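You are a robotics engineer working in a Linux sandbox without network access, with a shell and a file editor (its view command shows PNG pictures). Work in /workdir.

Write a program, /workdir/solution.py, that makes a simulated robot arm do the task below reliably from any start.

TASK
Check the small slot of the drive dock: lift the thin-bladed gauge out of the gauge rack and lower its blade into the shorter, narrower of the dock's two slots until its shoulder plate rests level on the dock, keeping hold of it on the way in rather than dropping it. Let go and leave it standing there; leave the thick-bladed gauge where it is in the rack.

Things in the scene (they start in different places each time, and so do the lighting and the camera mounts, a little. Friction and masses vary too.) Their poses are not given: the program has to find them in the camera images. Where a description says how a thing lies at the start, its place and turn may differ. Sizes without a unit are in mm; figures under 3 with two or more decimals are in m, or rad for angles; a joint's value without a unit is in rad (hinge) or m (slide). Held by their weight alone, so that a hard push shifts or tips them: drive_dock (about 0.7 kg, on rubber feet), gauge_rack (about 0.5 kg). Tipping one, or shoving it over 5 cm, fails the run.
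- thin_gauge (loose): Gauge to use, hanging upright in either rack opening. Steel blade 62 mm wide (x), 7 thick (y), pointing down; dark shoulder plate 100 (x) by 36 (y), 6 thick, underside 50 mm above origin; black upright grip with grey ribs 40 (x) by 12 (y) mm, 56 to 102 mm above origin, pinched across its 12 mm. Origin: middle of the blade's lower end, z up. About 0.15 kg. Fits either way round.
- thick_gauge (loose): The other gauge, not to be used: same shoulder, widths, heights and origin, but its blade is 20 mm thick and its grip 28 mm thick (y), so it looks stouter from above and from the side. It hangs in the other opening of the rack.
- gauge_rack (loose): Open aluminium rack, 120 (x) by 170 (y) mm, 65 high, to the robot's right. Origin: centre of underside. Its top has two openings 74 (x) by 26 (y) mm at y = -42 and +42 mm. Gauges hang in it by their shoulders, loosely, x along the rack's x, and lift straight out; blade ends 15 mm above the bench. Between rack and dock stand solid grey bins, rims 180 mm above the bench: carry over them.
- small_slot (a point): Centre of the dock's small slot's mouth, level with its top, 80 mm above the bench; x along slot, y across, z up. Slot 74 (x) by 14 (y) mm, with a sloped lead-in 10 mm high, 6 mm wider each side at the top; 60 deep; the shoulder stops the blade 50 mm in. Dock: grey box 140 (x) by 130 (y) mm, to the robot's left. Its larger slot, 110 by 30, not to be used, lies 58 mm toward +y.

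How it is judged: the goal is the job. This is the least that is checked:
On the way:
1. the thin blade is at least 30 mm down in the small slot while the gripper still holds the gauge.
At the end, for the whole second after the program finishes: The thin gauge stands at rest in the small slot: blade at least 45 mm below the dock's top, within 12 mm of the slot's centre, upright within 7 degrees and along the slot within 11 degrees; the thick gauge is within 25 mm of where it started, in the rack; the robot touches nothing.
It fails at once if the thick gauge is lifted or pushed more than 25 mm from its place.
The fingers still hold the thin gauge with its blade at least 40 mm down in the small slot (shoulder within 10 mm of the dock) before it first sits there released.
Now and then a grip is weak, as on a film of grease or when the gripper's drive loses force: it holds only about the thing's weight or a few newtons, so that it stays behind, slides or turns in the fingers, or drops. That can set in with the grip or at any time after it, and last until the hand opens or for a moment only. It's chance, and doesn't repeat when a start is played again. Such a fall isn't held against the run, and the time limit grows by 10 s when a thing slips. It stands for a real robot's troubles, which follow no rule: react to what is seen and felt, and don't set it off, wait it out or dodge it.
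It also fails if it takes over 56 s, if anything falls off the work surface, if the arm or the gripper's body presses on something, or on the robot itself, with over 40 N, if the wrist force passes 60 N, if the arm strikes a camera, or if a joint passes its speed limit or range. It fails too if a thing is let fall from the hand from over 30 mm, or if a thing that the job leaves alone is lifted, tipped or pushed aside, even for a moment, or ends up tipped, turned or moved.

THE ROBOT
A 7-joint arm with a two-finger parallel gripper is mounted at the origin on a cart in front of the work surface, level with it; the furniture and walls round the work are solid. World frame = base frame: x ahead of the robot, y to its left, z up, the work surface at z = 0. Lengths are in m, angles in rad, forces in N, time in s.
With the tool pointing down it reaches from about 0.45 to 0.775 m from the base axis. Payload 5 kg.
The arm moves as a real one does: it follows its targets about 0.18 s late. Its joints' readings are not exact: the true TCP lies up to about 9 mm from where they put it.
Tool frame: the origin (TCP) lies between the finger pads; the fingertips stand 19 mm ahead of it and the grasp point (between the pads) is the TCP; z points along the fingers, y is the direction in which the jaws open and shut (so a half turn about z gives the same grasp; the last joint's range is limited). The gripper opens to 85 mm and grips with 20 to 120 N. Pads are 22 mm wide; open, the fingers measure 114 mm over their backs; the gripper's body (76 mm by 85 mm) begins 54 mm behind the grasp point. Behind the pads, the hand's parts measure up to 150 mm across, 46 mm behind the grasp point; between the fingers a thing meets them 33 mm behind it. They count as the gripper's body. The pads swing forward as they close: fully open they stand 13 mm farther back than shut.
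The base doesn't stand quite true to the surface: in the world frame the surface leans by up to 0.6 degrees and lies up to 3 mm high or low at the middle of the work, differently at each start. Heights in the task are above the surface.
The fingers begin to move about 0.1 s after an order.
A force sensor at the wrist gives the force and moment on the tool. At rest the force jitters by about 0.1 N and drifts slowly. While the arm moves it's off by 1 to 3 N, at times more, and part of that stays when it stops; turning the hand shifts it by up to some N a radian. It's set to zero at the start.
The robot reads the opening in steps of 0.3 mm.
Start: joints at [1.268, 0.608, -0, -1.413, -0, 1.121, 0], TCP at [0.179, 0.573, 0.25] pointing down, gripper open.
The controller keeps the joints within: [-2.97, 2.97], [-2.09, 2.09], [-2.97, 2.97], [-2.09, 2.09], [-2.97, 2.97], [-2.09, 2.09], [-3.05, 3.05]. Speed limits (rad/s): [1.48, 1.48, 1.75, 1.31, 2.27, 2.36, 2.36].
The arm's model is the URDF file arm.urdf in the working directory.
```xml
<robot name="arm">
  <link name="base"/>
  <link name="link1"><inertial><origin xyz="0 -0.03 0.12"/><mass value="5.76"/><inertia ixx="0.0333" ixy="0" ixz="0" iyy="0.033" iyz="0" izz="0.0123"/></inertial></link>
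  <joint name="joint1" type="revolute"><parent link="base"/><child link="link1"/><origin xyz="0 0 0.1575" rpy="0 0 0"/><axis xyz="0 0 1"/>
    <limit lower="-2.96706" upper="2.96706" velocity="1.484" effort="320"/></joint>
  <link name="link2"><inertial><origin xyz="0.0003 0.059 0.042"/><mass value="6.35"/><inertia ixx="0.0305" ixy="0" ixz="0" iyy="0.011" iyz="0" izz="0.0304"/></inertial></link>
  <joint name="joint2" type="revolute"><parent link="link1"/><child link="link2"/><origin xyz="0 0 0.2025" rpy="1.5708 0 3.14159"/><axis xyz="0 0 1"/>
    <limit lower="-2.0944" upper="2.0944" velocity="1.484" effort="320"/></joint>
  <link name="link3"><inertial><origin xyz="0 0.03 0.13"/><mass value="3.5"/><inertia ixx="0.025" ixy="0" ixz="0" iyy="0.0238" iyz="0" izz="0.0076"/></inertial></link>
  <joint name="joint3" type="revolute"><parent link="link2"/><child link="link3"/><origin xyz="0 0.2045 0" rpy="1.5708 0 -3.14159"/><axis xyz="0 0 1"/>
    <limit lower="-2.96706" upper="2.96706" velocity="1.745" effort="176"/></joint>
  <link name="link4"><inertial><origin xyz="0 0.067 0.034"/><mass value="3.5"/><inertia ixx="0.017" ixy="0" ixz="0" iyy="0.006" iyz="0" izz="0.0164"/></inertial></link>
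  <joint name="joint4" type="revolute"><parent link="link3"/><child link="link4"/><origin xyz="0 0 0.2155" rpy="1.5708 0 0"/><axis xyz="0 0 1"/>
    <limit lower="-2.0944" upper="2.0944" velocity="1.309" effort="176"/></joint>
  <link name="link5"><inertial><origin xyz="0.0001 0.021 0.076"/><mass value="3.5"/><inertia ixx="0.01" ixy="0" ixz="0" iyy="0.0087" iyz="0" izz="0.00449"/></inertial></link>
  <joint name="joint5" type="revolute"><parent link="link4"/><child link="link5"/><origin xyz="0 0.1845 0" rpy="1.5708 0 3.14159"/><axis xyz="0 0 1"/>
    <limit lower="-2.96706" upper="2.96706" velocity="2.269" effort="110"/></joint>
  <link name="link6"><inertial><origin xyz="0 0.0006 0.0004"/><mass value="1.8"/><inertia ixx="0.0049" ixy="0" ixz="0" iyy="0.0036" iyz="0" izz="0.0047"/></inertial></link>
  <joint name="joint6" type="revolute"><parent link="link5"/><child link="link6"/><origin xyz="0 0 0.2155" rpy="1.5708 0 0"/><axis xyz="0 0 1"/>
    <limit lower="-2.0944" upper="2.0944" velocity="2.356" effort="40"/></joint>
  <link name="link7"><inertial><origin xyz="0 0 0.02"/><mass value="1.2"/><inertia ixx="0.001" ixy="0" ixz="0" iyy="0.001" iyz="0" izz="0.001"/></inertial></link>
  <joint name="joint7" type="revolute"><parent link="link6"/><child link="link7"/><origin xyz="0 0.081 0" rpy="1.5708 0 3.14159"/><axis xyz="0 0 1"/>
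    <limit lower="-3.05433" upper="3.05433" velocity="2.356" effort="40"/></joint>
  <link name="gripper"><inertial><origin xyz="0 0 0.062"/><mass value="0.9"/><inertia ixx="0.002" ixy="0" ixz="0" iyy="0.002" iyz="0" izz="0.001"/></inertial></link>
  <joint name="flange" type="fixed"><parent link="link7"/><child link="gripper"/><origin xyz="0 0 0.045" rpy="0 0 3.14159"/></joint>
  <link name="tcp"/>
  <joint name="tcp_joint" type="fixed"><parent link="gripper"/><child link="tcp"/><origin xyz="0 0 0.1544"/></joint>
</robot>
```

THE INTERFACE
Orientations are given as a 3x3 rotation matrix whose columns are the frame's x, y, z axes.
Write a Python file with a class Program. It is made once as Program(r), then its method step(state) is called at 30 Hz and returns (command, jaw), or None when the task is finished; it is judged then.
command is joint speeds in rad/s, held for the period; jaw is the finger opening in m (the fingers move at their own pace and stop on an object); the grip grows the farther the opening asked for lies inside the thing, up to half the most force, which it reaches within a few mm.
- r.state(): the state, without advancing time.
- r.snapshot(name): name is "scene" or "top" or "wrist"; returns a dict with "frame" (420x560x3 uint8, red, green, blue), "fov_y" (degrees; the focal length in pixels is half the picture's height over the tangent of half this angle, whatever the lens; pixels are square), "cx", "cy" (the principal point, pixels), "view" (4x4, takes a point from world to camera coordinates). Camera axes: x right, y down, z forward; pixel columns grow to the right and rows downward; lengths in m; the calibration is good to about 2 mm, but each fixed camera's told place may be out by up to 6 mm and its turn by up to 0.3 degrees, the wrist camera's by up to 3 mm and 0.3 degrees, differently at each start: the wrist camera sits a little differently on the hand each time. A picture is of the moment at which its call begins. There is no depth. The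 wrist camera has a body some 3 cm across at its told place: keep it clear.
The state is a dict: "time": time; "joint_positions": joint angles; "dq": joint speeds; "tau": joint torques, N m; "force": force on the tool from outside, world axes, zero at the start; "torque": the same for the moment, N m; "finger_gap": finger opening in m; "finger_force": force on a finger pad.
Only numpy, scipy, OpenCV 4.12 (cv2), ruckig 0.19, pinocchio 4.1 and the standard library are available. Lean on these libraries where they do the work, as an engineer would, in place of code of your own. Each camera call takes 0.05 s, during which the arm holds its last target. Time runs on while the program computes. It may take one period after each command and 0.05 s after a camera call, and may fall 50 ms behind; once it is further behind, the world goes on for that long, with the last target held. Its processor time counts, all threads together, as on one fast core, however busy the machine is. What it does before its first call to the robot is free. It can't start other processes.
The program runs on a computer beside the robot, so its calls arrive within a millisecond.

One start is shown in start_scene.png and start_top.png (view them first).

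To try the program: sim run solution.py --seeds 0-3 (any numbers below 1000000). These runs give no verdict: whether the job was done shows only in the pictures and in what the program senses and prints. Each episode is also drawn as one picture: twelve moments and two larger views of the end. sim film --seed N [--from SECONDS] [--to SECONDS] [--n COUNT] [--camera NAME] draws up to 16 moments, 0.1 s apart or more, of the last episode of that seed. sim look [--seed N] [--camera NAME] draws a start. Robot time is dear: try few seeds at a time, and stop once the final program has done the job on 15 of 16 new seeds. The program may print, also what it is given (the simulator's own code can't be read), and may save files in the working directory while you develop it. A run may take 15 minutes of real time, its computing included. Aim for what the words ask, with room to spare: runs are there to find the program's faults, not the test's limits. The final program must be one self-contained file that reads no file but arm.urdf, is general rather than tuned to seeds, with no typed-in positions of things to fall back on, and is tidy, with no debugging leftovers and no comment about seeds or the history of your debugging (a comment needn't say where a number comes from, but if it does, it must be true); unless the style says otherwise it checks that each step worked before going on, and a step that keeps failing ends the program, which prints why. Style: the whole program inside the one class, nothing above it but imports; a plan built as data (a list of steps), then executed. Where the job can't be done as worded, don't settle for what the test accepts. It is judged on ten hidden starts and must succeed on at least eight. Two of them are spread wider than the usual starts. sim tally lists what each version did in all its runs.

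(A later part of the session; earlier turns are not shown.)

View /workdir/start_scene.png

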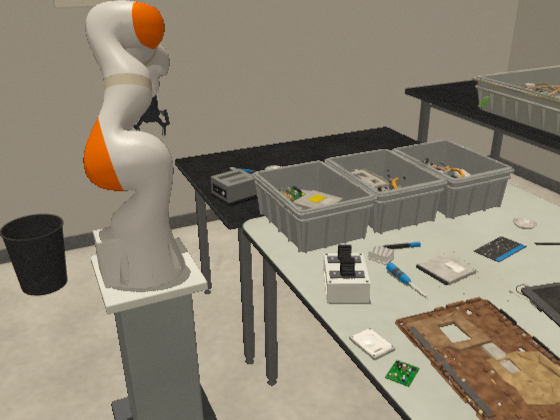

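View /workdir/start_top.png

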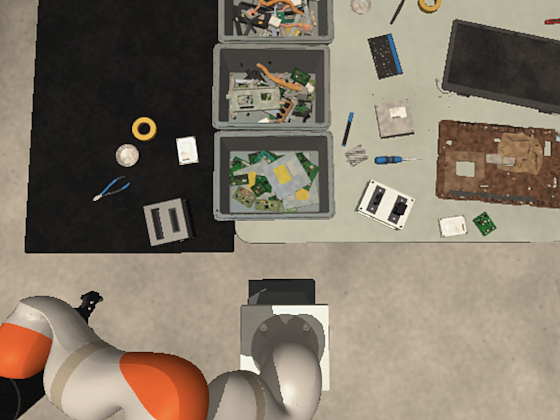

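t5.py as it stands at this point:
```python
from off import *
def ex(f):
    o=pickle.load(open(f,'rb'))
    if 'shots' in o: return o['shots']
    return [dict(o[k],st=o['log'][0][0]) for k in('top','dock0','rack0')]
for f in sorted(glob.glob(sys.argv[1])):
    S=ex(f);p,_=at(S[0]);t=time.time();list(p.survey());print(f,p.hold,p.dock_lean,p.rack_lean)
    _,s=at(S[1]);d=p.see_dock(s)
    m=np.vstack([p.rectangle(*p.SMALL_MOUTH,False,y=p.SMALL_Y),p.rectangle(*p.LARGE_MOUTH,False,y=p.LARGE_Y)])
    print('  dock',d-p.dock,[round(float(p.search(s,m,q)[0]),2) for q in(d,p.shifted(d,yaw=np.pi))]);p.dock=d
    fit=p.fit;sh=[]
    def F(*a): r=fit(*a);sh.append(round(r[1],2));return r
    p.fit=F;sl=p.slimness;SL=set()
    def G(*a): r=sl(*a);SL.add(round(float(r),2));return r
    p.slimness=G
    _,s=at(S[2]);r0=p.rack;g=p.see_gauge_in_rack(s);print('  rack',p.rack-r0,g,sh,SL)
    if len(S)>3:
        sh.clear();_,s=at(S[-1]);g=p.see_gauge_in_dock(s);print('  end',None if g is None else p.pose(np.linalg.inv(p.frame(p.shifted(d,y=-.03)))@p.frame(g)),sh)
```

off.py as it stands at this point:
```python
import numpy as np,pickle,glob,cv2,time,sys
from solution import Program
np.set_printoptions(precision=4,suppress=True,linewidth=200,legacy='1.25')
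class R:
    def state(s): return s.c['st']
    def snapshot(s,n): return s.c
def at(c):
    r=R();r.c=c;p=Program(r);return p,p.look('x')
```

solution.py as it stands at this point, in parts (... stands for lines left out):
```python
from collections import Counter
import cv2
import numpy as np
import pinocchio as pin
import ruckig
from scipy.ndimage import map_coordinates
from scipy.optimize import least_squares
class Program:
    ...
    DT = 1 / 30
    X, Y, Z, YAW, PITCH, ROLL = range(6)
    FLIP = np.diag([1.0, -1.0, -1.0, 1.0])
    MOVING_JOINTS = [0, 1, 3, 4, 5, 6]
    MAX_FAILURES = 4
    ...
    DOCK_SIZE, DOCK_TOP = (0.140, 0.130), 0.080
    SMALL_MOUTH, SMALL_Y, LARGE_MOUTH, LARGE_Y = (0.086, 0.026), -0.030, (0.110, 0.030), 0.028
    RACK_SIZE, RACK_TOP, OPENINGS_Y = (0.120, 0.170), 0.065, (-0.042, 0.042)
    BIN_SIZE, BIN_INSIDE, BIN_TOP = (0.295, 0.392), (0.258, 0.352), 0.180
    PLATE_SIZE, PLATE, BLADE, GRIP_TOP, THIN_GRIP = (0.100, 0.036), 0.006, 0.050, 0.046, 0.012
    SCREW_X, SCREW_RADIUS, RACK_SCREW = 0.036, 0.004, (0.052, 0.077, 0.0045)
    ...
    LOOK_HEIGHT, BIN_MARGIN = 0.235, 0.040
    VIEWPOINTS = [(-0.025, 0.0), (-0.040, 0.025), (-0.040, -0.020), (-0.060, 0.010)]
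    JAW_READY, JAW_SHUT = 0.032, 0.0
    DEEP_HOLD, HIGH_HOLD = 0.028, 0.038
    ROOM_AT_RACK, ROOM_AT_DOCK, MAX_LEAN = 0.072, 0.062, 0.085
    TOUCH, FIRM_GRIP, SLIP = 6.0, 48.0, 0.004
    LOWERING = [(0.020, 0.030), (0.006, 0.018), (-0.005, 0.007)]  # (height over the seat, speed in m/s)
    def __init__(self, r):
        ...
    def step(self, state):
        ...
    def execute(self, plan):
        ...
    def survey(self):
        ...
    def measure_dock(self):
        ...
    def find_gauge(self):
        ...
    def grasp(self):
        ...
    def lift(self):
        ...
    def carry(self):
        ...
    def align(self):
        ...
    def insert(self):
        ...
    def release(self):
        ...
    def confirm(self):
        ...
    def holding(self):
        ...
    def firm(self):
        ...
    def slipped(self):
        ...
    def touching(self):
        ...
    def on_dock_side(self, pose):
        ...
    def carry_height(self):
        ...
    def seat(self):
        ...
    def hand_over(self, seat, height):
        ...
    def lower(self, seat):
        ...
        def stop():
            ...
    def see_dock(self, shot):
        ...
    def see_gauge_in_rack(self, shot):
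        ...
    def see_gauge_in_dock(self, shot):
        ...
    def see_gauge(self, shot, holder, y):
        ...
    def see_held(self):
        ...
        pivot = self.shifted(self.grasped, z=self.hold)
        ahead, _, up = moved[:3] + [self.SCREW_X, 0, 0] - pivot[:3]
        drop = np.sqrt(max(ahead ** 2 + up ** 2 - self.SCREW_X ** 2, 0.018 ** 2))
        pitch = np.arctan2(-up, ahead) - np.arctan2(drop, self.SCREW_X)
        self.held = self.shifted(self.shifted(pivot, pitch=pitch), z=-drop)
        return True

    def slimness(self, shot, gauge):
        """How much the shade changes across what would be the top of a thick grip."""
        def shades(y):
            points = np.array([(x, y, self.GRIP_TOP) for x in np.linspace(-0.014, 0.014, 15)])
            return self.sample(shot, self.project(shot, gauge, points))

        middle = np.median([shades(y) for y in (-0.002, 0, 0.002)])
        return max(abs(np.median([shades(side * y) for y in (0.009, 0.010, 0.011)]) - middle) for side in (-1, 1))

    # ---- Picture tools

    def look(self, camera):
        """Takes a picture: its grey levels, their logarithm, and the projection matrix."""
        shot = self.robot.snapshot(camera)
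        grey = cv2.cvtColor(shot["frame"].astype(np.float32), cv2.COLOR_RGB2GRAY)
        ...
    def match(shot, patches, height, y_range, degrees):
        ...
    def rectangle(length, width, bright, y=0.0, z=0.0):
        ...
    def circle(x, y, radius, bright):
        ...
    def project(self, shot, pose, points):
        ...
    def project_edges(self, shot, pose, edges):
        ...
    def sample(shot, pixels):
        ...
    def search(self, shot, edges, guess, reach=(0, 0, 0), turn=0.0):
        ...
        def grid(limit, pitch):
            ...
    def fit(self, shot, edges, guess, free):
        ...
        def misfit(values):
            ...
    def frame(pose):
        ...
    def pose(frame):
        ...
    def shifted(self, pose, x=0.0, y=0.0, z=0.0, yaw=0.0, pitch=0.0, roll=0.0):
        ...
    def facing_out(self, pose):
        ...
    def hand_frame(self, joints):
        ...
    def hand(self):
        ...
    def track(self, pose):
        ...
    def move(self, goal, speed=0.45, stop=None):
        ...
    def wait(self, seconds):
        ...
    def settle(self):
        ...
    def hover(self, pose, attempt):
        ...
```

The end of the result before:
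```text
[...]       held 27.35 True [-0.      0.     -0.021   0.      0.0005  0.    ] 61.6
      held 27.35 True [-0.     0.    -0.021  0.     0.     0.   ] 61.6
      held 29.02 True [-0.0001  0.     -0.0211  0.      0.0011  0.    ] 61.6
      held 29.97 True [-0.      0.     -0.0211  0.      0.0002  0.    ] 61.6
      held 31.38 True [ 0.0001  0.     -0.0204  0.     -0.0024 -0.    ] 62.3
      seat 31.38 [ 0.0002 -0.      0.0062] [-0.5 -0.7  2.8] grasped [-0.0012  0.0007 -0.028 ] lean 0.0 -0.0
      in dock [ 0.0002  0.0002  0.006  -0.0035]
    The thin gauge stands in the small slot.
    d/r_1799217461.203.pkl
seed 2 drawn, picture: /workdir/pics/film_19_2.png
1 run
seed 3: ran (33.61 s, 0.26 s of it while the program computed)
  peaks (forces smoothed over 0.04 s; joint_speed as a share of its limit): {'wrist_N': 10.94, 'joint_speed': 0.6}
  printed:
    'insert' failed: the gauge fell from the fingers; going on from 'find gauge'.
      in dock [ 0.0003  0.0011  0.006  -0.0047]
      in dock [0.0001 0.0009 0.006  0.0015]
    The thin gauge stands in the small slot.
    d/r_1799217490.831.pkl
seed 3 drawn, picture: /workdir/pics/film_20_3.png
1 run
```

```bash
cd /workdir; python3 t5.py 'd/r_17992172*' | grep -v pkl;python3 t5.py 'd/r_179921[7][34]*'| grep -v pkl; cat > t6.py <<'E'
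from off import *
c0=pickle.load(open(sorted(glob.glob('d/r_*'))[0],'rb'))['shots'][0];A=[]
for s in range(48):
    p,_=at(dict(c0,frame=cv2.imread(f'pics/look_{s+1 if s<12 else s+2}.png')[...,::-1]));m=p.match;L=[]
    def M(*a): r=m(*a);L.append(r);return r
    p.match=M;list(p.survey());A.append([l[0] for l in L]+[L[0][1][3],*L[2][1][:2]])
print(np.min(A,0),np.max(A,0))
for f in sorted(glob.glob('d/r_179921[7][23]*')):
    o=pickle.load(open(f,'rb'));B=[]
    for c in o['shots'][3:-1]:
        p,s=at(c);s['projection']=o['v']['hand_projection'];g,sh=p.fit(s,p.front_screw,o['v']['grasped'],[0,1]);B.append([*abs(g-o['v']['grasped'])[:2]*1000,1-sh])
    print(np.max(B,0))
E
python3 t6.py
```

```bash
cd /workdir; sed -n 100,345p solution.py
```

```text
  dock [ 0.0063  0.0024 -0.0001 -0.0041 -0.      0.    ] [0.78, 0.38]
  rack [ 0.0062 -0.0037  0.0032  0.0212  0.      0.    ] [ 0.564  -0.3931  0.0742 -0.0828  0.      0.    ] [0.99, 0.95, 0.83] {0.96, 0.59}
  end [ 0.001   0.0008  0.006   0.0022 -0.      0.    ] [0.87]
  dock [ 0.003  -0.0061  0.0038  0.0186  0.      0.    ] [1.0, 0.34]
  rack [ 0.0009 -0.0115  0.0085  0.0268  0.      0.    ] [ 0.5317 -0.2562  0.0795 -0.285   0.      0.    ] [1.0, 0.76, 0.96] {0.04, 1.65}
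  end [ 0.      0.0005  0.006  -0.0002  0.      0.    ] [0.83]
  dock [ 0.0109  0.0091  0.0035  0.0072 -0.      0.    ] [0.65, 0.26]
  rack [ 0.004   0.0012  0.0092 -0.0441 -0.      0.    ] [ 0.5315 -0.3147  0.0802  0.2719 -0.      0.    ] [0.96, 0.8, 0.81] {0.04, 1.35}
  end [-0.0003  0.0014  0.006  -0.0021  0.      0.    ] [0.7]
  dock [0.0062 0.0038 0.0062 0.0327 0.     0.    ] [0.72, 0.07]
  rack [ 0.004  -0.0005  0.0124 -0.0745  0.      0.    ] [ 0.4853 -0.4755  0.0834 -0.3903  0.      0.    ] [1.0, 0.88, 0.73] {0.79, 0.1}
  end [-0.0004  0.0003  0.006   0.002  -0.      0.    ] [0.91]
  dock [ 0.0162 -0.0061  0.0054 -0.0014 -0.      0.    ] [0.83, 0.29]
  rack [ 0.0102 -0.0141  0.001   0.0154  0.      0.    ] [ 0.5435 -0.4007  0.072  -0.7129  0.      0.    ] [1.0, 0.89, 0.92] {0.1, 1.8}
  end [ 0.0009  0.0031  0.006  -0.0039  0.      0.    ] [0.89]
  dock [0.0102 0.0006 0.0011 0.0251 0.     0.    ] [1.0, 0.36]
  rack [ 0.008  -0.0041  0.0049  0.0207 -0.      0.    ] [ 0.4715 -0.4818  0.0759  0.1258 -0.      0.    ] [1.0, 0.98, 0.81] {0.16, 1.24}
  end [ 0.0001  0.0008  0.006  -0.0053  0.      0.    ] [0.81]
  dock [ 0.0104 -0.0071  0.0057 -0.0224  0.      0.    ] [0.77, 0.34]
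  rack [ 0.0015 -0.0104  0.0056 -0.0194 -0.      0.    ] [ 0.5535 -0.3364  0.0766  0.6086 -0.      0.    ] [1.0, 0.78, 0.79] {0.05, 1.55}
  end [ 0.0006  0.0006  0.006  -0.0021  0.      0.    ] [0.91]
  dock [0.0102 0.0021 0.0034 0.0132 0.     0.    ] [0.79, 0.35]
  rack [ 0.0129 -0.0072  0.0057  0.0086  0.      0.    ] [ 0.5227 -0.3085  0.0767 -0.2013  0.      0.    ] [1.0, 0.99, 0.9] {0.75, 0.05}
  end [-0.0004  0.0008  0.006   0.0038 -0.      0.    ] [0.91]
  dock [ 0.0112  0.0022  0.0057 -0.0145  0.      0.    ] [0.91, 0.26]
  rack [ 0.0043 -0.0063  0.0012 -0.0484  0.      0.    ] [ 0.4821 -0.3361  0.0722 -0.0516  0.      0.    ] [1.0, 0.85, 0.85] {0.89, 0.07}
  end [-0.001   0.001   0.006  -0.0003  0.      0.    ] [0.9]
  dock [ 0.0147  0.0037  0.0028  0.0102 -0.      0.    ] [0.54, 0.23]
  rack [ 0.0111 -0.0038  0.0116 -0.0541 -0.      0.    ] [ 0.5008 -0.4001  0.0826  0.2612 -0.      0.    ] [1.0, 1.0, 0.84] {0.24, 1.55}
  end [ 0.0001  0.0007  0.006  -0.0011  0.      0.    ] [0.9]
  dock [ 0.0045 -0.0061 -0.0016  0.0288  0.      0.    ] [0.66, 0.37]
  rack [-0.0007 -0.0088  0.0013  0.0182 -0.      0.    ] [ 0.5639 -0.3151  0.0723  0.7534 -0.      0.    ] [1.0, 0.91, 0.78] {0.08, 1.32}
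  end [-0.0002  0.0002  0.006   0.0013 -0.      0.    ] [0.87]
  dock [ 0.0063  0.001   0.0044 -0.0072 -0.      0.    ] [0.71, 0.33]
  rack [ 0.0004 -0.0077  0.0017 -0.0241 -0.      0.    ] [ 0.4672 -0.2469  0.0727  0.2931 -0.      0.    ] [1.0, 0.8, 0.89] {0.06, 1.66}
  end [ 0.0006  0.0044  0.006   0.0009 -0.      0.    ] [0.88]
  dock [ 0.002  -0.0012  0.0049  0.0175  0.      0.    ] [0.85, 0.21]
  rack [-0.002  -0.0045  0.0009  0.0506  0.      0.    ] [ 0.5125 -0.308   0.0719 -0.2574  0.      0.    ] [1.0, 0.75, 0.85] {0.04, 1.43}
  end [ 0.0002  0.0002  0.006  -0.0035  0.      0.    ] [0.74]
  dock [ 0.0088  0.0078  0.0032 -0.0557 -0.      0.    ] [0.38, 0.17]
  rack [ 0.0043 -0.0003  0.0029 -0.0426  0.      0.    ] [ 0.5621 -0.3692  0.0739 -0.5629  0.      0.    ] [0.97, 0.79, 0.97] {0.03, 1.45}
  end [ 0.0001  0.0009  0.006   0.0015 -0.      0.    ] [0.85]
[ 0.7691  0.7339  0.5213 -0.4189  0.556   0.016 ] [0.9325 0.9152 0.7988 0.3142 0.596  0.052 ]
[0.1218 0.0756 0.    ]
[0.0804 0.0489 0.    ]
[0.1    0.0828 0.0833]
[0.092 0.045 0.   ]
[0.0653 0.1347 0.    ]
[0.017  0.2374 0.0417]
[0.0923 0.0643 0.    ]
[0.1171 0.094  0.    ]
[1.7563 0.6983 0.0833]
[0.1345 0.0701 0.    ]
[3.3016 1.5432 1.    ]
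```

```text
            print(f"'{name}' failed: {problem}; going on from '{resume}'.")
            index = names.index(resume)
        print("The thin gauge stands in the small slot.")

    # ---- Steps

    def survey(self):
        """Finds dock, rack and the bin between them from above, and sees how much room the hand has."""
        yield from self.settle()
        shot = self.look("top")
        dock = [(0, *np.add(self.DOCK_SIZE, 0.02), 0), (0, *self.DOCK_SIZE, 1),
                (self.SMALL_Y, *self.SMALL_MOUTH, 0.3), (self.LARGE_Y, *self.LARGE_MOUTH, 0.3)]
        rack = [(0, *self.RACK_SIZE, 1)]
        for y in self.OPENINGS_Y:
            rack += [(y, *self.PLATE_SIZE, 0.3), (y, 0.040, 0.024, 0)]
        rim = [(0, *self.BIN_SIZE, 1), (0, *self.BIN_INSIDE, 0), (0, *np.subtract(self.BIN_INSIDE, 0.028), np.nan)]
        dock_score, self.dock = self.match(shot, dock, self.DOCK_TOP, (0.0, 0.8), range(-180, 180, 6))
        rack_score, self.rack = self.match(shot, rack, self.RACK_TOP, (-0.8, 0.0), range(-90, 90, 6))
        if min(dock_score, rack_score) < 0.5:
            return "the top camera does not show both dock and rack"
        _, rim = self.match(shot, rim, self.BIN_TOP, (-0.4, 0.4), range(-4, 5, 2))
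        slot_y = self.shifted(self.dock, y=self.SMALL_Y)[self.Y]
        opening_y = self.shifted(self.rack, y=max(self.OPENINGS_Y))[self.Y]
        dock_lack = self.ROOM_AT_DOCK - (slot_y - rim[self.Y] - self.BIN_SIZE[1] / 2)
        rack_lack = self.ROOM_AT_RACK - (rim[self.Y] - opening_y - self.BIN_SIZE[1] / 2)
        self.hold = self.HIGH_HOLD if max(dock_lack, rack_lack) > -0.010 else self.DEEP_HOLD
        self.dock_lean = -np.clip(dock_lack / 0.13, 0, self.MAX_LEAN)
        self.rack_lean = np.clip(rack_lack / 0.11, 0, self.MAX_LEAN)

    def measure_dock(self):
        yield from self.hover(self.dock, self.failures["measure dock"])
        dock = self.see_dock(self.look("wrist"))
        if dock is None:
            return "the wrist camera does not show the dock's outline"
        self.dock, self.slot = dock, self.facing_out(self.shifted(dock, y=self.SMALL_Y))

    def find_gauge(self):
        """Looks for the thin gauge in the rack, or in the dock if the hand has lost it there."""
        at_dock = self.gauge is not None and self.on_dock_side(self.target)
        problem = yield from self.release()
        if problem:
            return problem
        attempt = self.failures["find gauge"] + self.failures["grasp"]
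        yield from self.hover(self.dock if at_dock else self.rack, attempt)
        shot = self.look("wrist")
        gauge = self.see_gauge_in_dock(shot) if at_dock else self.see_gauge_in_rack(shot)
        if gauge is None:
            return f"no thin gauge stands upright in the {'dock' if at_dock else 'rack'}"
        self.gauge = gauge

    def grasp(self):
        if self.on_dock_side(self.gauge):
            lean = self.dock_lean
        else:
            lean = self.rack_lean if self.gauge[self.Y] > self.rack[self.Y] else 0.0
        hand = self.shifted(self.shifted(self.gauge, roll=lean), z=self.hold)
        yield from self.move(self.shifted(hand, z=0.100))
        yield from self.move(self.shifted(hand, z=self.GRIP_TOP + 0.028 - self.hold))
        yield from self.settle()
        if (yield from self.move(hand, 0.035, self.touching)):
            return "the hand met something on its way down"
        yield from self.settle()
        self.jaw = self.JAW_SHUT
        yield from self.wait(0.4)
        if not self.firm():
            return f"the fingers shut to {self.state['finger_gap']:.4f} m with {self.state['finger_force']:.0f} N"
        shot = self.look("wrist")
        shot["projection"] = self.hand_projection = shot["projection"] @ self.frame(self.hand())
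        _, guess = self.search(shot, self.front_screw, np.array([0, 0, -self.hold, 0, 0, 0]), (0.006, 0.006, 0))
        self.grasped, share = self.fit(shot, self.front_screw, guess, [self.X, self.Y])
        self.held = self.grasped
        if share < 0.6:
            return "the gauge does not sit squarely in the fingers"

    def lift(self):
        """Draws the gauge straight up, and sets it back if the grip weakens or it does not follow."""
        start, seat = self.target.copy(), self.shifted(self.target, *self.grasped)
        clear = self.BLADE + 0.015
        top = clear if self.on_dock_side(start) else self.carry_height() - start[self.Z]
        for height in (0.035, top):
            yield from self.move(self.shifted(start, z=height), stop=lambda: not self.firm())
            self.see_held()
            if not self.firm() or self.slipped():
                break
        else:
            if self.target[self.Z] > start[self.Z] + top - 0.005:
                return None
        above = self.hand_over(seat, clear)
        if self.holding() and above[self.Z] < self.target[self.Z]:
            yield from self.move(above, stop=lambda: not self.holding())
        yield from self.settle()
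        yield from self.lower(seat)
        return "the grip on the gauge gave way"

    def carry(self):
        goal = self.slot.copy()
        goal[self.Z] = self.target[self.Z]
        if (yield from self.move(goal, stop=lambda: not self.holding())):
            return "the gauge fell from the fingers"

    def align(self):
        """Brings the blade's end to rest just over the slot, allowing for how the gauge sits in the hand."""
        for _ in range(3):
            if not self.see_held() and not self.firm():
                return "the gauge is neither seen nor felt to be well in hand"
            goal = self.hand_over(self.seat(), self.BLADE + 0.012)
            if np.linalg.norm(goal[:2] - self.target[:2]) < 0.003 and goal[self.Z] > self.target[self.Z] - 0.002:
                break
            if (yield from self.move(goal, stop=lambda: not self.holding())):
                return "the gauge fell from the fingers"
            yield from self.settle()

    def insert(self):
        """Lowers the blade until the shoulder rests on the dock; if it sticks, eases off to the free side."""
        push = yield from self.lower(self.seat())
        if not self.holding():
            return "the gauge fell from the fingers"
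        self.see_held()
        short = self.shifted(self.hand(), *self.held)[self.Z] - self.seat()[self.Z]
        if short < 0.005:
            return None
        self.slot[:2] += 0.003 * push[:2] / max(np.linalg.norm(push[:2]), 3.0)
        yield from self.move(self.hand_over(self.seat(), short + 0.005), 0.05)
        yield from self.settle()
        return f"the gauge stuck {short * 1000:.0f} mm short"

    def release(self):
        """Opens the fingers and draws the hand up clear of gauge and bins."""
        self.jaw = self.JAW_READY
        if self.state["finger_gap"] < self.JAW_READY - 0.003:
            yield from self.wait(0.5)
        if self.state["finger_gap"] < self.JAW_READY - 0.003:
            return "the fingers do not open"
        yield from self.move(self.shifted(self.target, z=max(0.0, self.LOOK_HEIGHT - self.target[self.Z])), 0.2)

    def confirm(self):
        for attempt in range(2):
            yield from self.hover(self.dock, attempt)
            gauge = self.see_gauge_in_dock(self.look("wrist"))
            if gauge is None:
                continue
            error = gauge - self.shifted(self.dock, y=self.SMALL_Y)
            if np.linalg.norm(error[:2]) < 0.009 and abs(np.sin(error[self.YAW])) < 0.15:
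                return None
        return "the gauge does not stand in the small slot"

    # ---- The gauge in the hand

    def holding(self):
        return self.jaw == self.JAW_SHUT and self.state["finger_gap"] > self.THIN_GRIP - 0.004

    def firm(self):
        return abs(self.state["finger_gap"] - self.THIN_GRIP) < 0.003 and self.state["finger_force"] > self.FIRM_GRIP

    def slipped(self):
        return np.linalg.norm(self.held[:3] - self.grasped[:3]) > self.SLIP

    def touching(self):
        return np.linalg.norm(self.state["force"] - self.rest_force) > self.TOUCH

    def on_dock_side(self, pose):
        return np.linalg.norm(pose[:2] - self.dock[:2]) < np.linalg.norm(pose[:2] - self.rack[:2])

    def carry_height(self):
        bench = max(self.dock[self.Z] - self.DOCK_TOP, self.rack[self.Z] - self.RACK_TOP)
        return bench + self.BIN_TOP + self.BIN_MARGIN + self.BLADE + self.PLATE + self.hold

    def seat(self):
        """The gauge's pose when fully in the slot; any lean is about the slot's throat."""
        return self.shifted(self.shifted(self.slot, z=-0.030, roll=self.dock_lean), z=0.030 + self.PLATE)

    def hand_over(self, seat, height):
        """The hand's pose that holds the gauge this high over a seat."""
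        return self.pose(self.frame(self.shifted(seat, z=height)) @ np.linalg.inv(self.frame(self.held)))

    def lower(self, seat):
        """Lowers the gauge ever more slowly until it touches; returns the force that it met.

        Whenever the grip changes, the gauge's place in the hand is measured again.
        """
        stages, push = list(self.LOWERING), np.zeros(3)

        def stop():
            push[:] = self.state["force"] - self.rest_force
            return self.touching() or not self.holding() or self.firm() != firm

        while stages and self.holding() and np.linalg.norm(push) <= self.TOUCH:
            height, speed = stages[0]
            self.see_held()
            goal, firm = self.hand_over(seat, height), self.firm()
            if goal[self.Z] >= self.target[self.Z] or not (yield from self.move(goal, speed, stop)):
                stages.pop(0)
        yield from self.wait(0.2)
        return push

    # ---- Seeing the things

    def see_dock(self, shot):
        outline = self.rectangle(*self.DOCK_SIZE, bright=True)
        _, guess = self.search(shot, outline, self.dock, (0.03, 0.03, 0), turn=0.09)
        dock, share = self.fit(shot, outline, guess, [self.X, self.Y, self.Z, self.YAW])
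        if share < 0.6 or abs(dock[self.Z] - self.DOCK_TOP) > 0.022:
            return None
        mouths = np.vstack([self.rectangle(*self.SMALL_MOUTH, bright=False, y=self.SMALL_Y),
                            self.rectangle(*self.LARGE_MOUTH, bright=False, y=self.LARGE_Y)])
        return max((dock, self.shifted(dock, yaw=np.pi)), key=lambda pose: self.search(shot, mouths, pose)[0])

    def see_gauge_in_rack(self, shot):
        """Measures the rack by its corner screws, and returns the slimmer of the gauges in it."""
        x, y, radius = self.RACK_SCREW
        screws = np.vstack([self.circle(i * x, j * y, radius, bright=False) for i in (-1, 1) for j in (-1, 1)])
        plates = [self.rectangle(*self.PLATE_SIZE, bright=False, y=y, z=self.PLATE) for y in self.OPENINGS_Y]
        _, guess = self.search(shot, np.vstack([screws, *plates])[::2], self.rack, (0.03, 0.03, 0), turn=0.12)
        _, guess = self.search(shot, screws, guess, (0.008, 0.008, 0.014), turn=0.03)
        rack, share = self.fit(shot, screws, guess, [self.X, self.Y, self.Z, self.YAW])
        if share < 0.55 or abs(rack[self.Z] - self.RACK_TOP) > 0.022:
            return None
        self.rack = rack
        gauges = [self.see_gauge(shot, rack, y) for y in self.OPENINGS_Y]
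        if any(gauge is None for gauge in gauges):
            return None
        slimness = [self.slimness(shot, gauge) for gauge in gauges]
        return gauges[np.argmax(slimness)] if max(slimness) > 1.5 * min(slimness) + 0.05 else None

    def see_gauge_in_dock(self, shot):
        gauge = self.see_gauge(shot, self.dock, self.SMALL_Y)
        return self.see_gauge(shot, self.dock, self.LARGE_Y) if gauge is None else gauge

    def see_gauge(self, shot, holder, y):
        """The pose of the gauge, if any, that hangs in the opening at `y` of rack or dock."""
        guess = self.facing_out(self.shifted(holder, y=y, z=self.PLATE))
        _, guess = self.search(shot, self.gauge_edges, guess, (0.020, 0.012, 0), turn=0.3)
        gauge, share = self.fit(shot, self.gauge_edges, guess, [self.X, self.Y, self.YAW])
        return gauge if share > 0.45 and self.search(shot, self.front_screw, gauge)[0] > 0.5 else None

    def see_held(self):
        """Updates the gauge's pose in the hand from its front screw; False if that is not in sight.

        Between the flat pads the gauge is taken to slide along its length and turn about the pads' middle.
        """
        shot = dict(self.look("wrist"), projection=self.hand_projection)
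        still, share = self.fit(shot, self.front_screw, self.grasped, [self.X, self.Y])
        if share > 0.7 and np.all(abs(still - self.grasped)[:2] < (0.0006, 0.001)):
            self.held = self.grasped
            return True
        _, guess = self.search(shot, self.front_screw, self.grasped, (0.024, 0, 0.040))
```

```bash
cd /workdir; cat > t7.py <<'E'
from off import *
ims=[]
for f in sorted(glob.glob('d/r_*')):
    S=pickle.load(open(f,'rb'))['shots'];p,_=at(S[0]);list(p.survey());_,s=at(S[2]);p.see_gauge_in_rack(s)
    u0=p.project(s,p.rack,np.zeros(3)).astype(int)-[100,55]
    im=cv2.resize((255*(S[2]['frame'][u0[1]:u0[1]+120,u0[0]:u0[0]+200,::-1]/255)**.5).astype('uint8'),None,fx=2,fy=2,interpolation=cv2.INTER_CUBIC)
    for i,y in enumerate((.042,-.042)):
        g=p.see_gauge(s,p.rack,y);cv2.putText(im,'%.2f'%p.slimness(s,g),(60+200*i,20),0,.6,(0,0,255),2)
    ims.append(im)
while len(ims)%4: ims.append(im*0)
cv2.imwrite('m.png',np.vstack([np.hstack(ims[i:i+4]) for i in range(0,len(ims),4)]))
E
python3 t7.py
```

View /workdir/m.png

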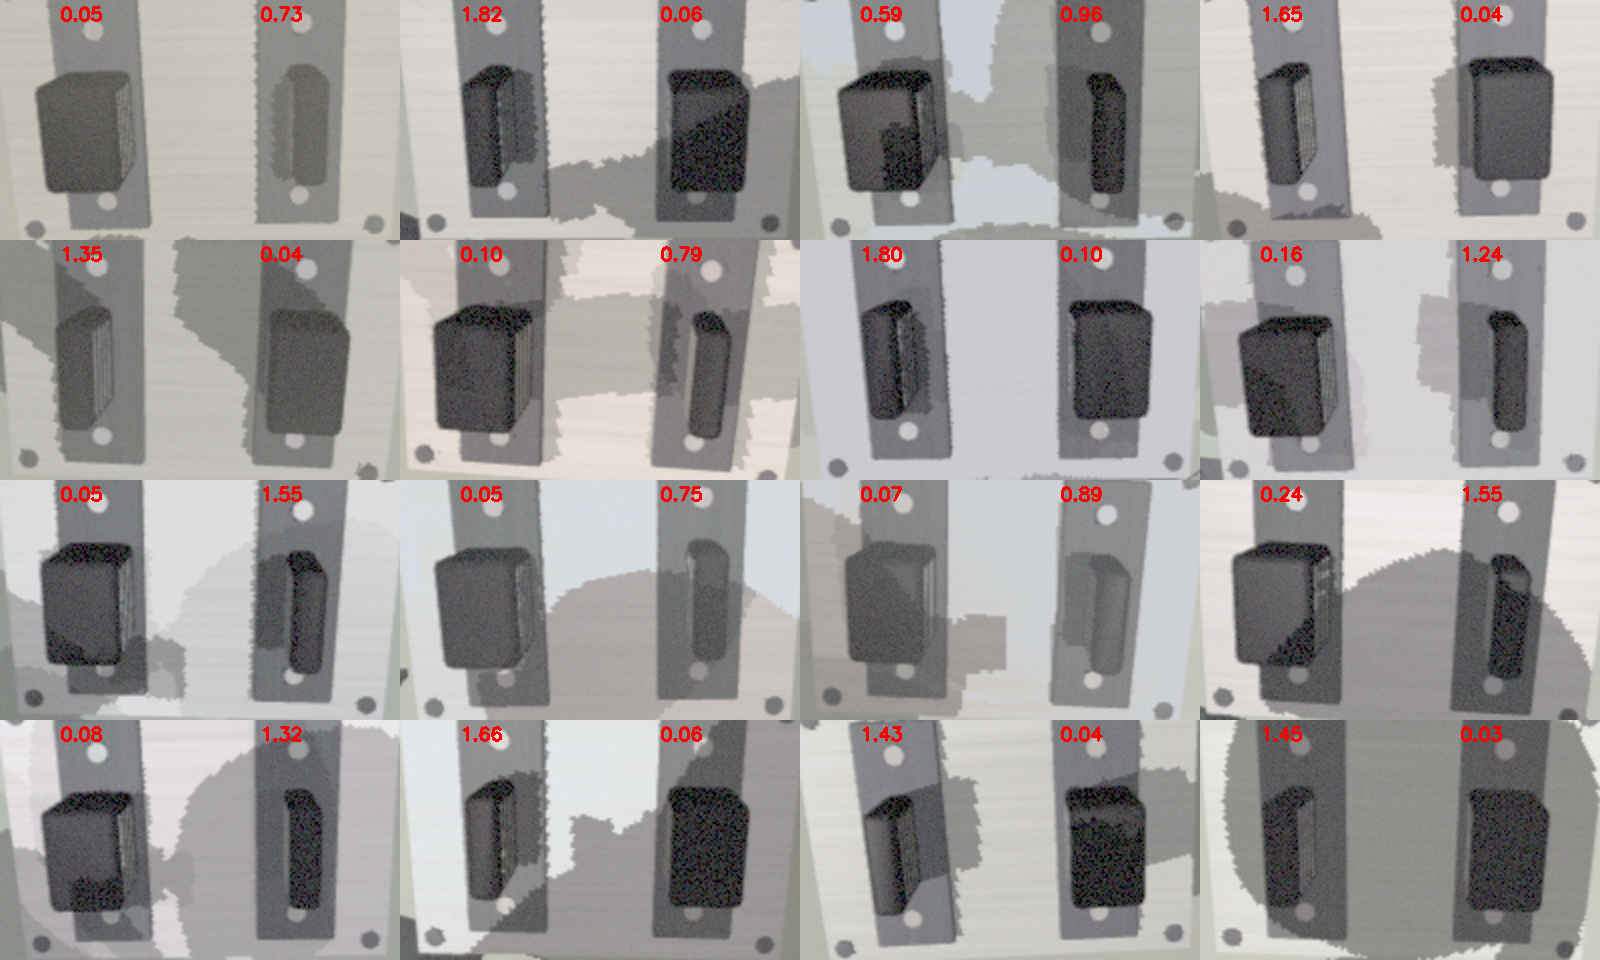

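```bash
cd /workdir; cat > t8.py <<'E'
from off import *
for f in sorted(glob.glob('d/r_*')):
    S=pickle.load(open(f,'rb'))['shots'];p,_=at(S[0]);list(p.survey());_,s=at(S[2]);p.see_gauge_in_rack(s);R=[]
    for y in (.042,-.042):
        g=p.see_gauge(s,p.rack,y)
        sc=[float(p.search(s,p.rectangle(.04,w,False,z=p.GRIP_TOP),g)[0]) for w in(.012,.028)]
        def sh(y): return np.exp(p.sample(s,p.project(s,g,np.array([(x,y,p.GRIP_TOP) for x in np.linspace(-.014,.014,15)]))))
        m,a,b=[np.mean([sh(k*(y+d)) for k in(-1,1) for d in(-.001,0,.001)]) for y in(.002,.010,.018)]
        R.append([p.slimness(s,g),sc[0]-sc[1],(a-m)/(b-m),np.log(a/m)-np.log(b/a)])
    R.sort();print(np.round(R[0],2),np.round(R[1],2))
E
python3 t8.py
```

```text
[ 0.05 -0.72  0.   -1.02] [0.73 0.48 0.5  0.18]
[ 0.06 -0.71  0.01 -1.3 ] [1.82 0.67 0.98 1.33]
[ 0.59 -0.68 -0.03 -1.29] [0.96 0.78 0.51 0.47]
[ 0.04 -0.61  0.   -1.11] [1.65 0.62 0.91 1.18]
[ 0.04 -0.76  0.01 -0.98] [1.35 0.69 0.84 0.83]
[ 0.1  -0.81 -0.02 -1.51] [0.79 0.9  0.58 0.48]
[ 0.1  -0.4   0.02 -1.4 ] [1.8  0.22 0.88 1.17]
[ 0.16 -0.59  0.01 -1.36] [1.24 0.78 0.62 0.76]
[ 0.05 -0.58 -0.03 -1.21] [1.55 0.8  0.77 0.9 ]
[ 0.05 -0.68 -0.01 -1.13] [0.75 0.73 0.45 0.16]
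[ 0.07 -0.61  0.05 -0.77] [0.89 0.72 0.62 0.32]
[ 0.24 -0.69 -0.07 -1.35] [1.55 0.76 0.68 0.97]
[ 0.08 -0.51  0.01 -1.11] [1.32 0.82 0.59 0.8 ]
[ 0.06 -0.71 -0.   -1.44] [1.66 0.61 0.94 1.15]
[ 0.04 -0.51 -0.   -1.79] [1.43 0.5  0.89 0.87]
[ 0.03 -0.55 -0.01 -1.21] [1.45 0.66 0.52 0.67]
```

```bash
cd /workdir; python3 - <<'E'
import re
t=open('solution.py').read()
def rep(a,b):
    global t
    assert t.count(a)==1,a
    t=t.replace(a,b)
def fn(name,new):
    global t
    m=re.search(r'    def %s\(.*?(?=\n    (def |@|# ----)|\Z)'%name,t,re.S);t=t[:m.start()]+new+t[m.end():]
fn('slimness','''    def slimness(self, shot, gauge):
        """How much more the picture brightens across a thin grip's outline than across a thick one's."""
        def shade(y):
            points = np.array([(x, side * (y + spread), self.GRIP_TOP) for x in np.linspace(-0.014, 0.014, 15)
                               for side in (-1, 1) for spread in (-0.001, 0, 0.001)])
            return np.log(np.exp(self.sample(shot, self.project(shot, gauge, points))).mean())

        inside, between, outside = shade(0.002), shade(0.010), shade(0.018)
        return (between - inside) - (outside - between)
''')
rep('max(slimness) > 1.5 * min(slimness) + 0.05','np.ptp(slimness) > 0.4')
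rep('''            yield from self.move(self.shifted(start, z=height), stop=lambda: not self.firm())
            self.see_held()
            if not self.firm() or self.slipped():
                break
        else:
            if self.target[self.Z] > start[self.Z] + top - 0.005:
                return None
''','''            weakened = yield from self.move(self.shifted(start, z=height), stop=lambda: not self.firm())
            self.see_held()
            if weakened or self.slipped():
                break
        else:
            return None
''')
rep('''        if min(dock_score, rack_score) < 0.5:
            return "the top camera does not show both dock and rack"
        _, rim = self.match(shot, rim, self.BIN_TOP, (-0.4, 0.4), range(-4, 5, 2))
''','''        rim_score, rim = self.match(shot, rim, self.BIN_TOP, (-0.4, 0.4), range(-4, 5, 2))
        if min(dock_score, rack_score) < 0.5 or rim_score < 0.25:
            return "the top camera does not show all of dock, rack and bin"
''')
open('solution.py','w').write(t)
E
python3 t5.py 'd/[hr]_*' | grep -c None; sim run solution.py --seeds 1000-1007
```

```text
0
seed 1000: ran (22.56 s, 0.28 s of it while the program computed)
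  peaks (forces smoothed over 0.04 s; joint_speed as a share of its limit): {'wrist_N': 12.06, 'joint_speed': 0.77}
  printed:
    The thin gauge stands in the small slot.
seed 1001: ran (21.46 s, 0.28 s of it while the program computed)
  peaks (forces smoothed over 0.04 s; joint_speed as a share of its limit): {'wrist_N': 13.01, 'joint_speed': 0.78}
  printed:
    The thin gauge stands in the small slot.
seed 1002: ran (20.96 s, 0.28 s of it while the program computed)
  peaks (forces smoothed over 0.04 s; joint_speed as a share of its limit): {'wrist_N': 12.01, 'joint_speed': 0.63}
  printed:
    The thin gauge stands in the small slot.
seed 1003: ran (21.99 s, 0.28 s of it while the program computed)
  peaks (forces smoothed over 0.04 s; joint_speed as a share of its limit): {'wrist_N': 14.0, 'joint_speed': 0.73}
  printed:
    The thin gauge stands in the small slot.
seed 1004: ran (22.15 s, 0.27 s of it while the program computed)
  peaks (forces smoothed over 0.04 s; joint_speed as a share of its limit): {'wrist_N': 13.23, 'joint_speed': 0.66}
  printed:
    The thin gauge stands in the small slot.
seed 1005: ran (22.09 s, 0.28 s of it while the program computed)
  peaks (forces smoothed over 0.04 s; joint_speed as a share of its limit): {'wrist_N': 17.14, 'joint_speed': 0.72}
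  printed:
    The thin gauge stands in the small slot.
seed 1006: ran (22.51 s, 0.26 s of it while the program computed)
  peaks (forces smoothed over 0.04 s; joint_speed as a share of its limit): {'wrist_N': 9.99, 'joint_speed': 0.68}
  printed:
    The thin gauge stands in the small slot.
seed 1007: ran (34.93 s, 0.43 s of it while the program computed)
  peaks (forces smoothed over 0.04 s; joint_speed as a share of its limit): {'wrist_N': 14.63, 'joint_speed': 0.66}
  printed:
    'lift' failed: the grip on the gauge gave way; going on from 'find gauge'.
    The thin gauge stands in the small slot.
seed 1000 drawn, picture: /workdir/pics/film_28_1000.png
seed 1001 drawn, picture: /workdir/pics/film_28_1001.png
seed 1002 drawn, picture: /workdir/pics/film_28_1002.png
seed 1003 drawn, picture: /workdir/pics/film_28_1003.png
seed 1004 drawn, picture: /workdir/pics/film_28_1004.png
seed 1005 drawn, picture: /workdir/pics/film_28_1005.png
seed 1006 drawn, picture: /workdir/pics/film_28_1006.png
seed 1007 drawn, picture: /workdir/pics/film_28_1007.png
8 run
```

```bash
cd /workdir; sim run solution.py --seeds 1008-1015; python3 -c "
import cv2,glob,numpy as np
im=[cv2.putText(cv2.resize(cv2.imread(glob.glob(f'pics/film_*_{s}.png')[-1])[675:],(640,240),interpolation=cv2.INTER_AREA),str(s),(5,20),0,.7,(0,0,255),2) for s in range(1000,1016)]
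im+=[im[0]*0]*2
cv2.imwrite('m.png',np.vstack([np.hstack(im[i:i+3]) for i in range(0,18,3)]))"
```

View /workdir/m.png

```text
seed 1008: ran (21.85 s, 0.27 s of it while the program computed)
  peaks (forces smoothed over 0.04 s; joint_speed as a share of its limit): {'wrist_N': 11.05, 'joint_speed': 0.64}
  printed:
    The thin gauge stands in the small slot.
seed 1009: ran (22.01 s, 0.26 s of it while the program computed)
  peaks (forces smoothed over 0.04 s; joint_speed as a share of its limit): {'wrist_N': 10.7, 'joint_speed': 0.64}
  printed:
    The thin gauge stands in the small slot.
seed 1010: ran (32.01 s, 0.46 s of it while the program computed)
  peaks (forces smoothed over 0.04 s; joint_speed as a share of its limit): {'wrist_N': 13.14, 'joint_speed': 0.7}
  printed:
    'lift' failed: the grip on the gauge gave way; going on from 'find gauge'.
    The thin gauge stands in the small slot.
seed 1011: ran (22.51 s, 0.26 s of it while the program computed)
  peaks (forces smoothed over 0.04 s; joint_speed as a share of its limit): {'wrist_N': 16.5, 'joint_speed': 0.74}
  printed:
    The thin gauge stands in the small slot.
seed 1012: ran (43.66 s, 0.66 s of it while the program computed)
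  peaks (forces smoothed over 0.04 s; joint_speed as a share of its limit): {'wrist_N': 16.94, 'joint_speed': 0.66}
  printed:
    'lift' failed: the grip on the gauge gave way; going on from 'find gauge'.
    'lift' failed: the grip on the gauge gave way; going on from 'find gauge'.
    The thin gauge stands in the small slot.
seed 1013: ran (20.58 s, 0.27 s of it while the program computed)
  peaks (forces smoothed over 0.04 s; joint_speed as a share of its limit): {'wrist_N': 13.31, 'joint_speed': 0.6}
  printed:
    The thin gauge stands in the small slot.
seed 1014: ran (29.8 s, 0.45 s of it while the program computed)
  peaks (forces smoothed over 0.04 s; joint_speed as a share of its limit): {'wrist_N': 11.83, 'joint_speed': 0.61}
  printed:
    'lift' failed: the grip on the gauge gave way; going on from 'find gauge'.
    The thin gauge stands in the small slot.
seed 1015: ran (22.41 s, 0.26 s of it while the program computed)
  peaks (forces smoothed over 0.04 s; joint_speed as a share of its limit): {'wrist_N': 10.36, 'joint_speed': 0.72}
  printed:
    The thin gauge stands in the small slot.
seed 1008 drawn, picture: /workdir/pics/film_36_1008.png
seed 1009 drawn, picture: /workdir/pics/film_36_1009.png
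seed 1010 drawn, picture: /workdir/pics/film_36_1010.png
seed 1011 drawn, picture: /workdir/pics/film_36_1011.png
seed 1012 drawn, picture: /workdir/pics/film_36_1012.png
seed 1013 drawn, picture: /workdir/pics/film_36_1013.png
seed 1014 drawn, picture: /workdir/pics/film_36_1014.png
seed 1015 drawn, picture: /workdir/pics/film_36_1015.png
8 run
```

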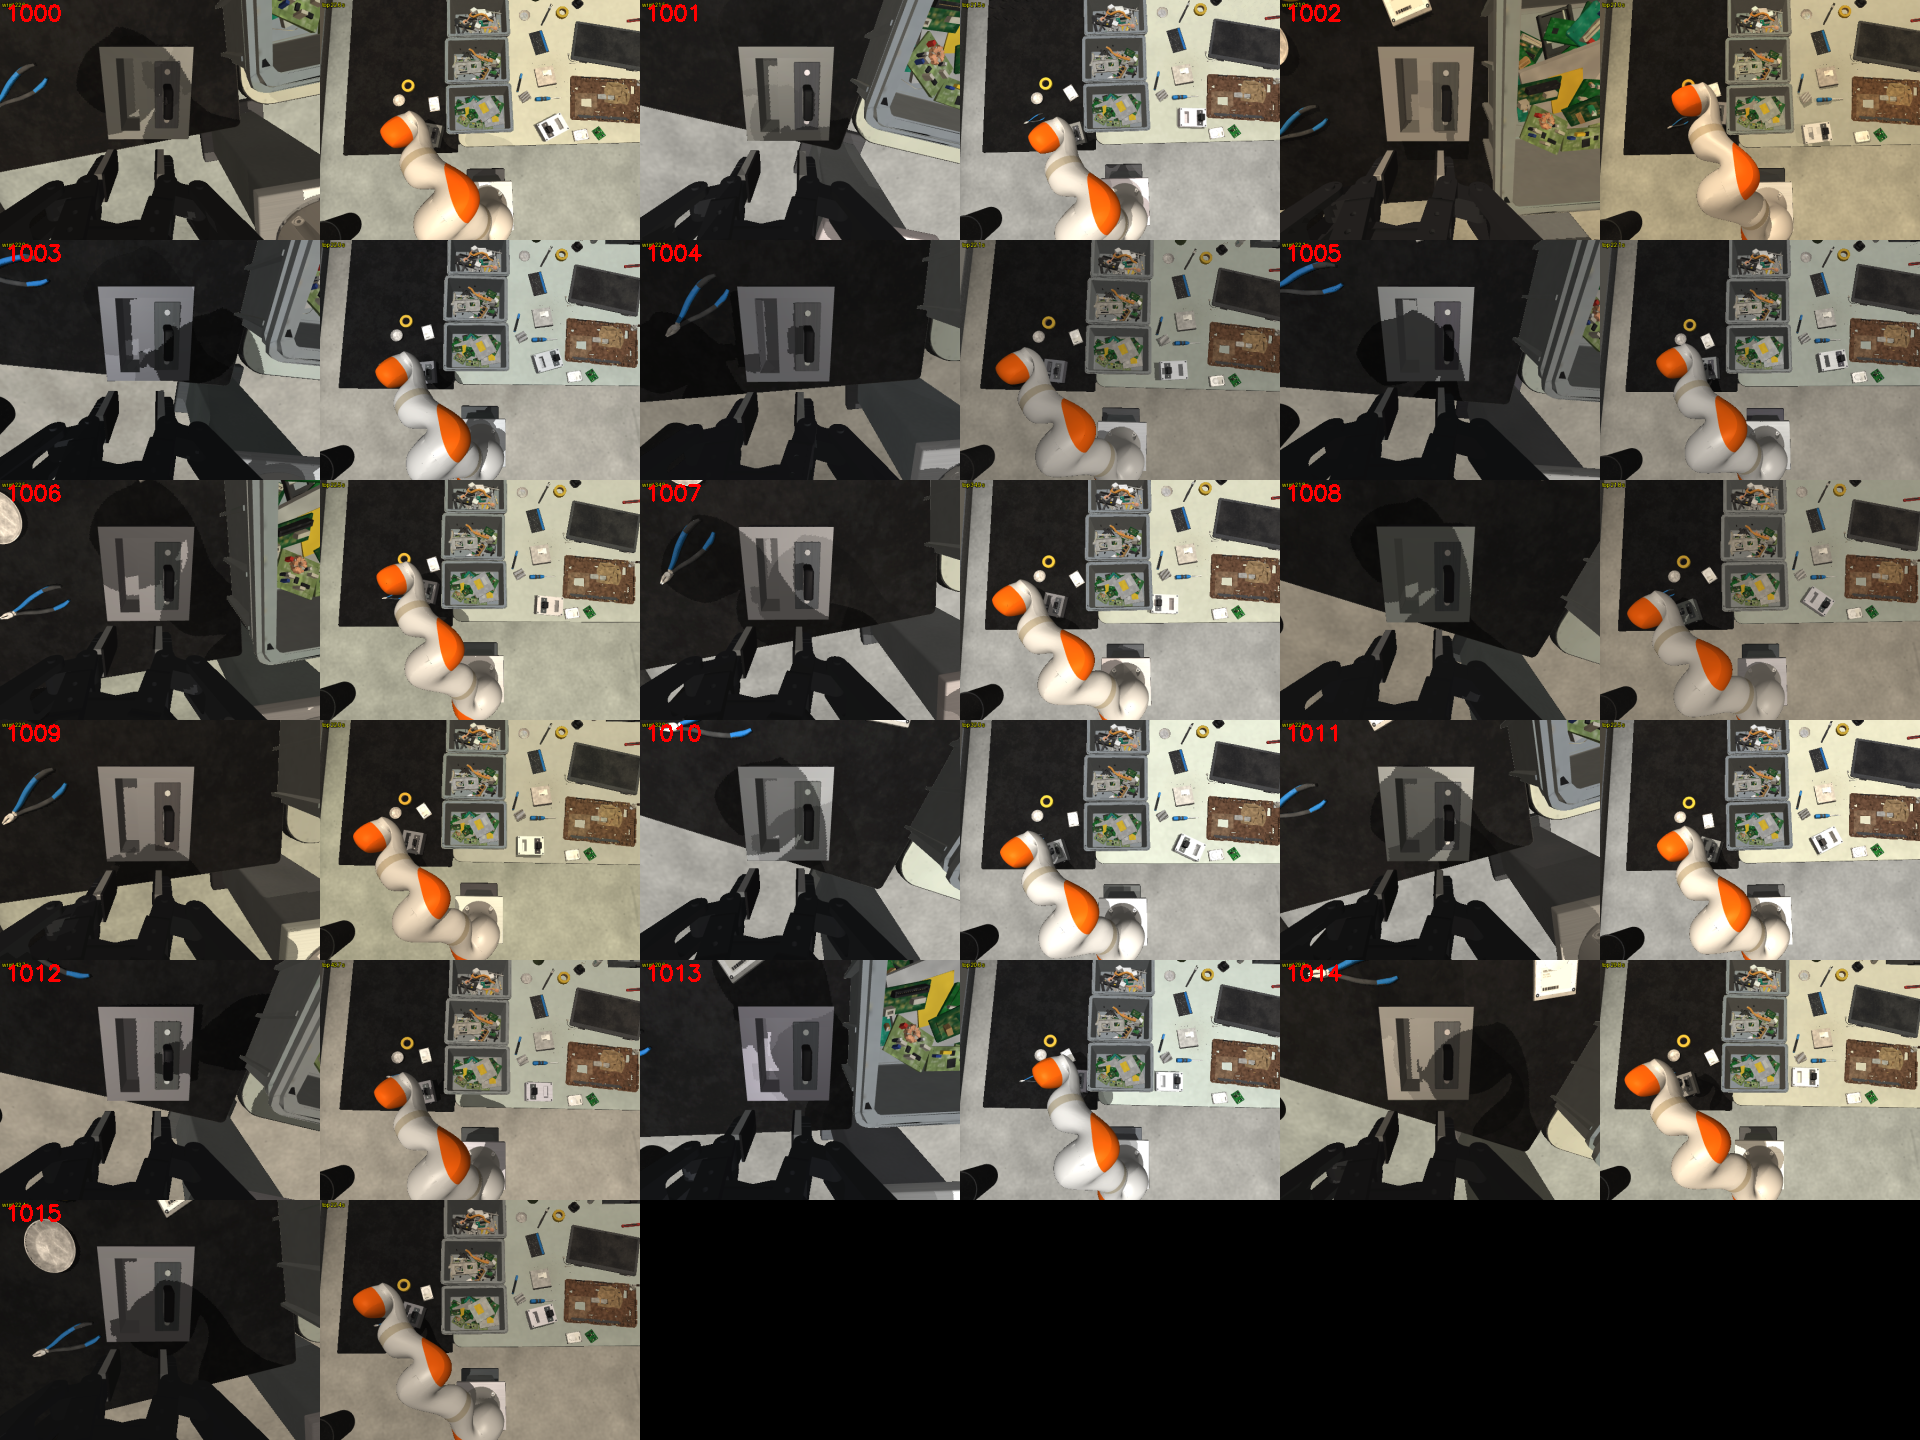

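```bash
cd /workdir; sim tally; sim film --seed 1012 --from 8.5 --to 28 --n 16 --camera wrist | tee o.txt; cp $(grep -o '/workdir/pics/[^ ]*png' o.txt | tail -1) m.png; grep -n -i -E 'seed|debug|pickle|open\(' solution.py; wc -l solution.py
```

View /workdir/m.png

```text
version 1, probe.py: 1 runs, on seeds 4; peak wrist force 0 N, highest fall 0 mm, largest shift of a thing to be left alone 0 mm
version 2, probe.py: 3 runs, on seeds 20,24,35; peak wrist force 2 N, highest fall 0 mm, largest shift of a thing to be left alone 0 mm
version 3, dev.py: 2 runs, on seeds 0-1; peak wrist force 16 N, highest fall 0 mm, largest shift of a thing to be left alone 0 mm
version 4, dev.py: 11 runs, on seeds 4,15,20-24,28,33,41,47; peak wrist force 15 N, highest fall 0 mm, largest shift of a thing to be left alone 0 mm
version 5, fa.py: 1 runs, on seeds 35; peak wrist force 24 N, highest fall 0 mm, largest shift of a thing to be left alone 0 mm
version 6, fb.py: 1 runs, on seeds 2; peak wrist force 15 N, highest fall 3 mm, largest shift of a thing to be left alone 0 mm
version 7, fc.py: 1 runs, on seeds 3; peak wrist force 11 N, highest fall 13 mm, largest shift of a thing to be left alone 0 mm
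version 8, solution.py as it stands: 16 runs, on seeds 1000-1015; peak wrist force 17 N, highest fall 0 mm, largest shift of a thing to be left alone 0 mm
picture: /workdir/pics/part_0_1012.png
556 solution.py
```

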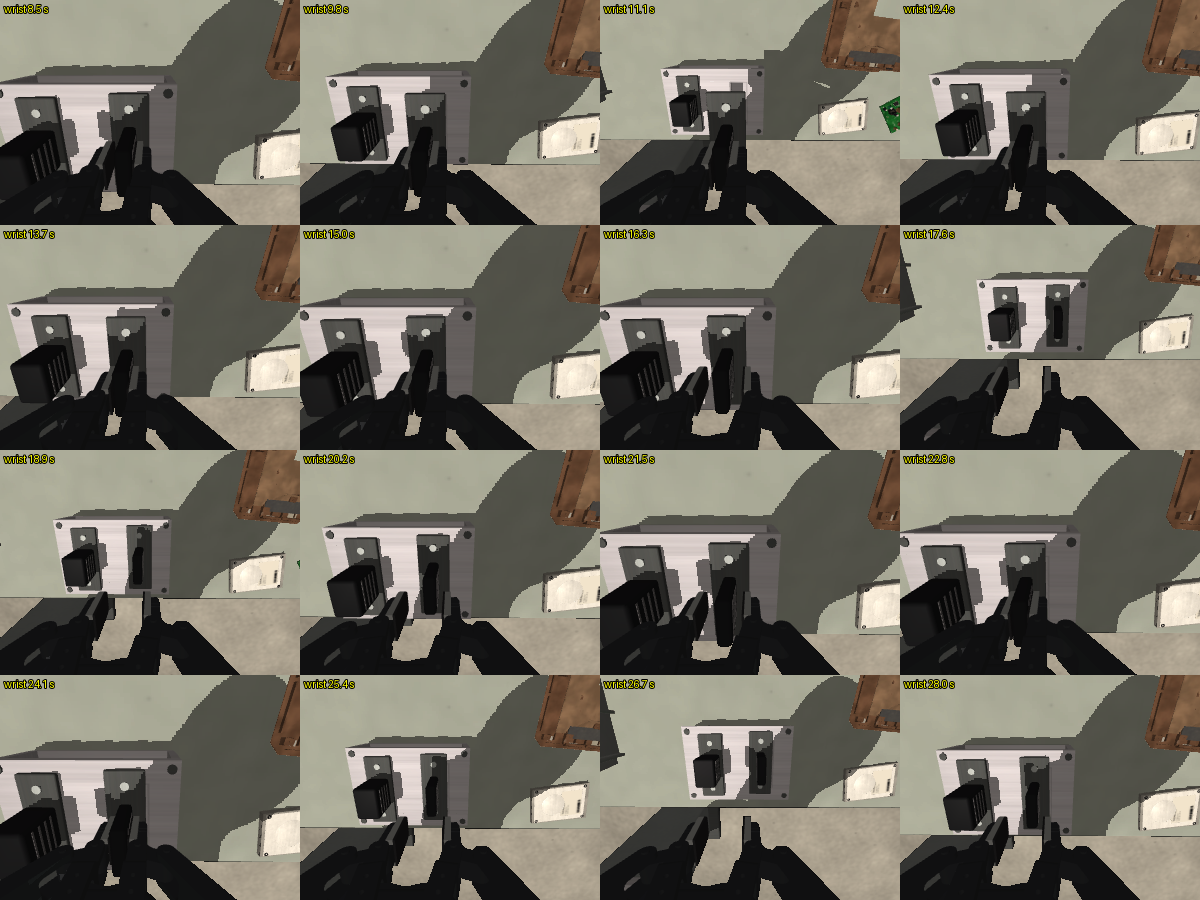

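```bash
cd /workdir; rm -rf d __pycache__ t[1-8].py tr.py v.py off.py show.py wrap.py dev.py probe.py f[abc].py head.txt o.txt m.png; ls; sim tally | tail -1
```

```text
arm.urdf
pics
solution.py
start_scene.png
start_top.png
version 8, solution.py as it stands: 16 runs, on seeds 1000-1015; peak wrist force 17 N, highest fall 0 mm, largest shift of a thing to be left alone 0 mm
```

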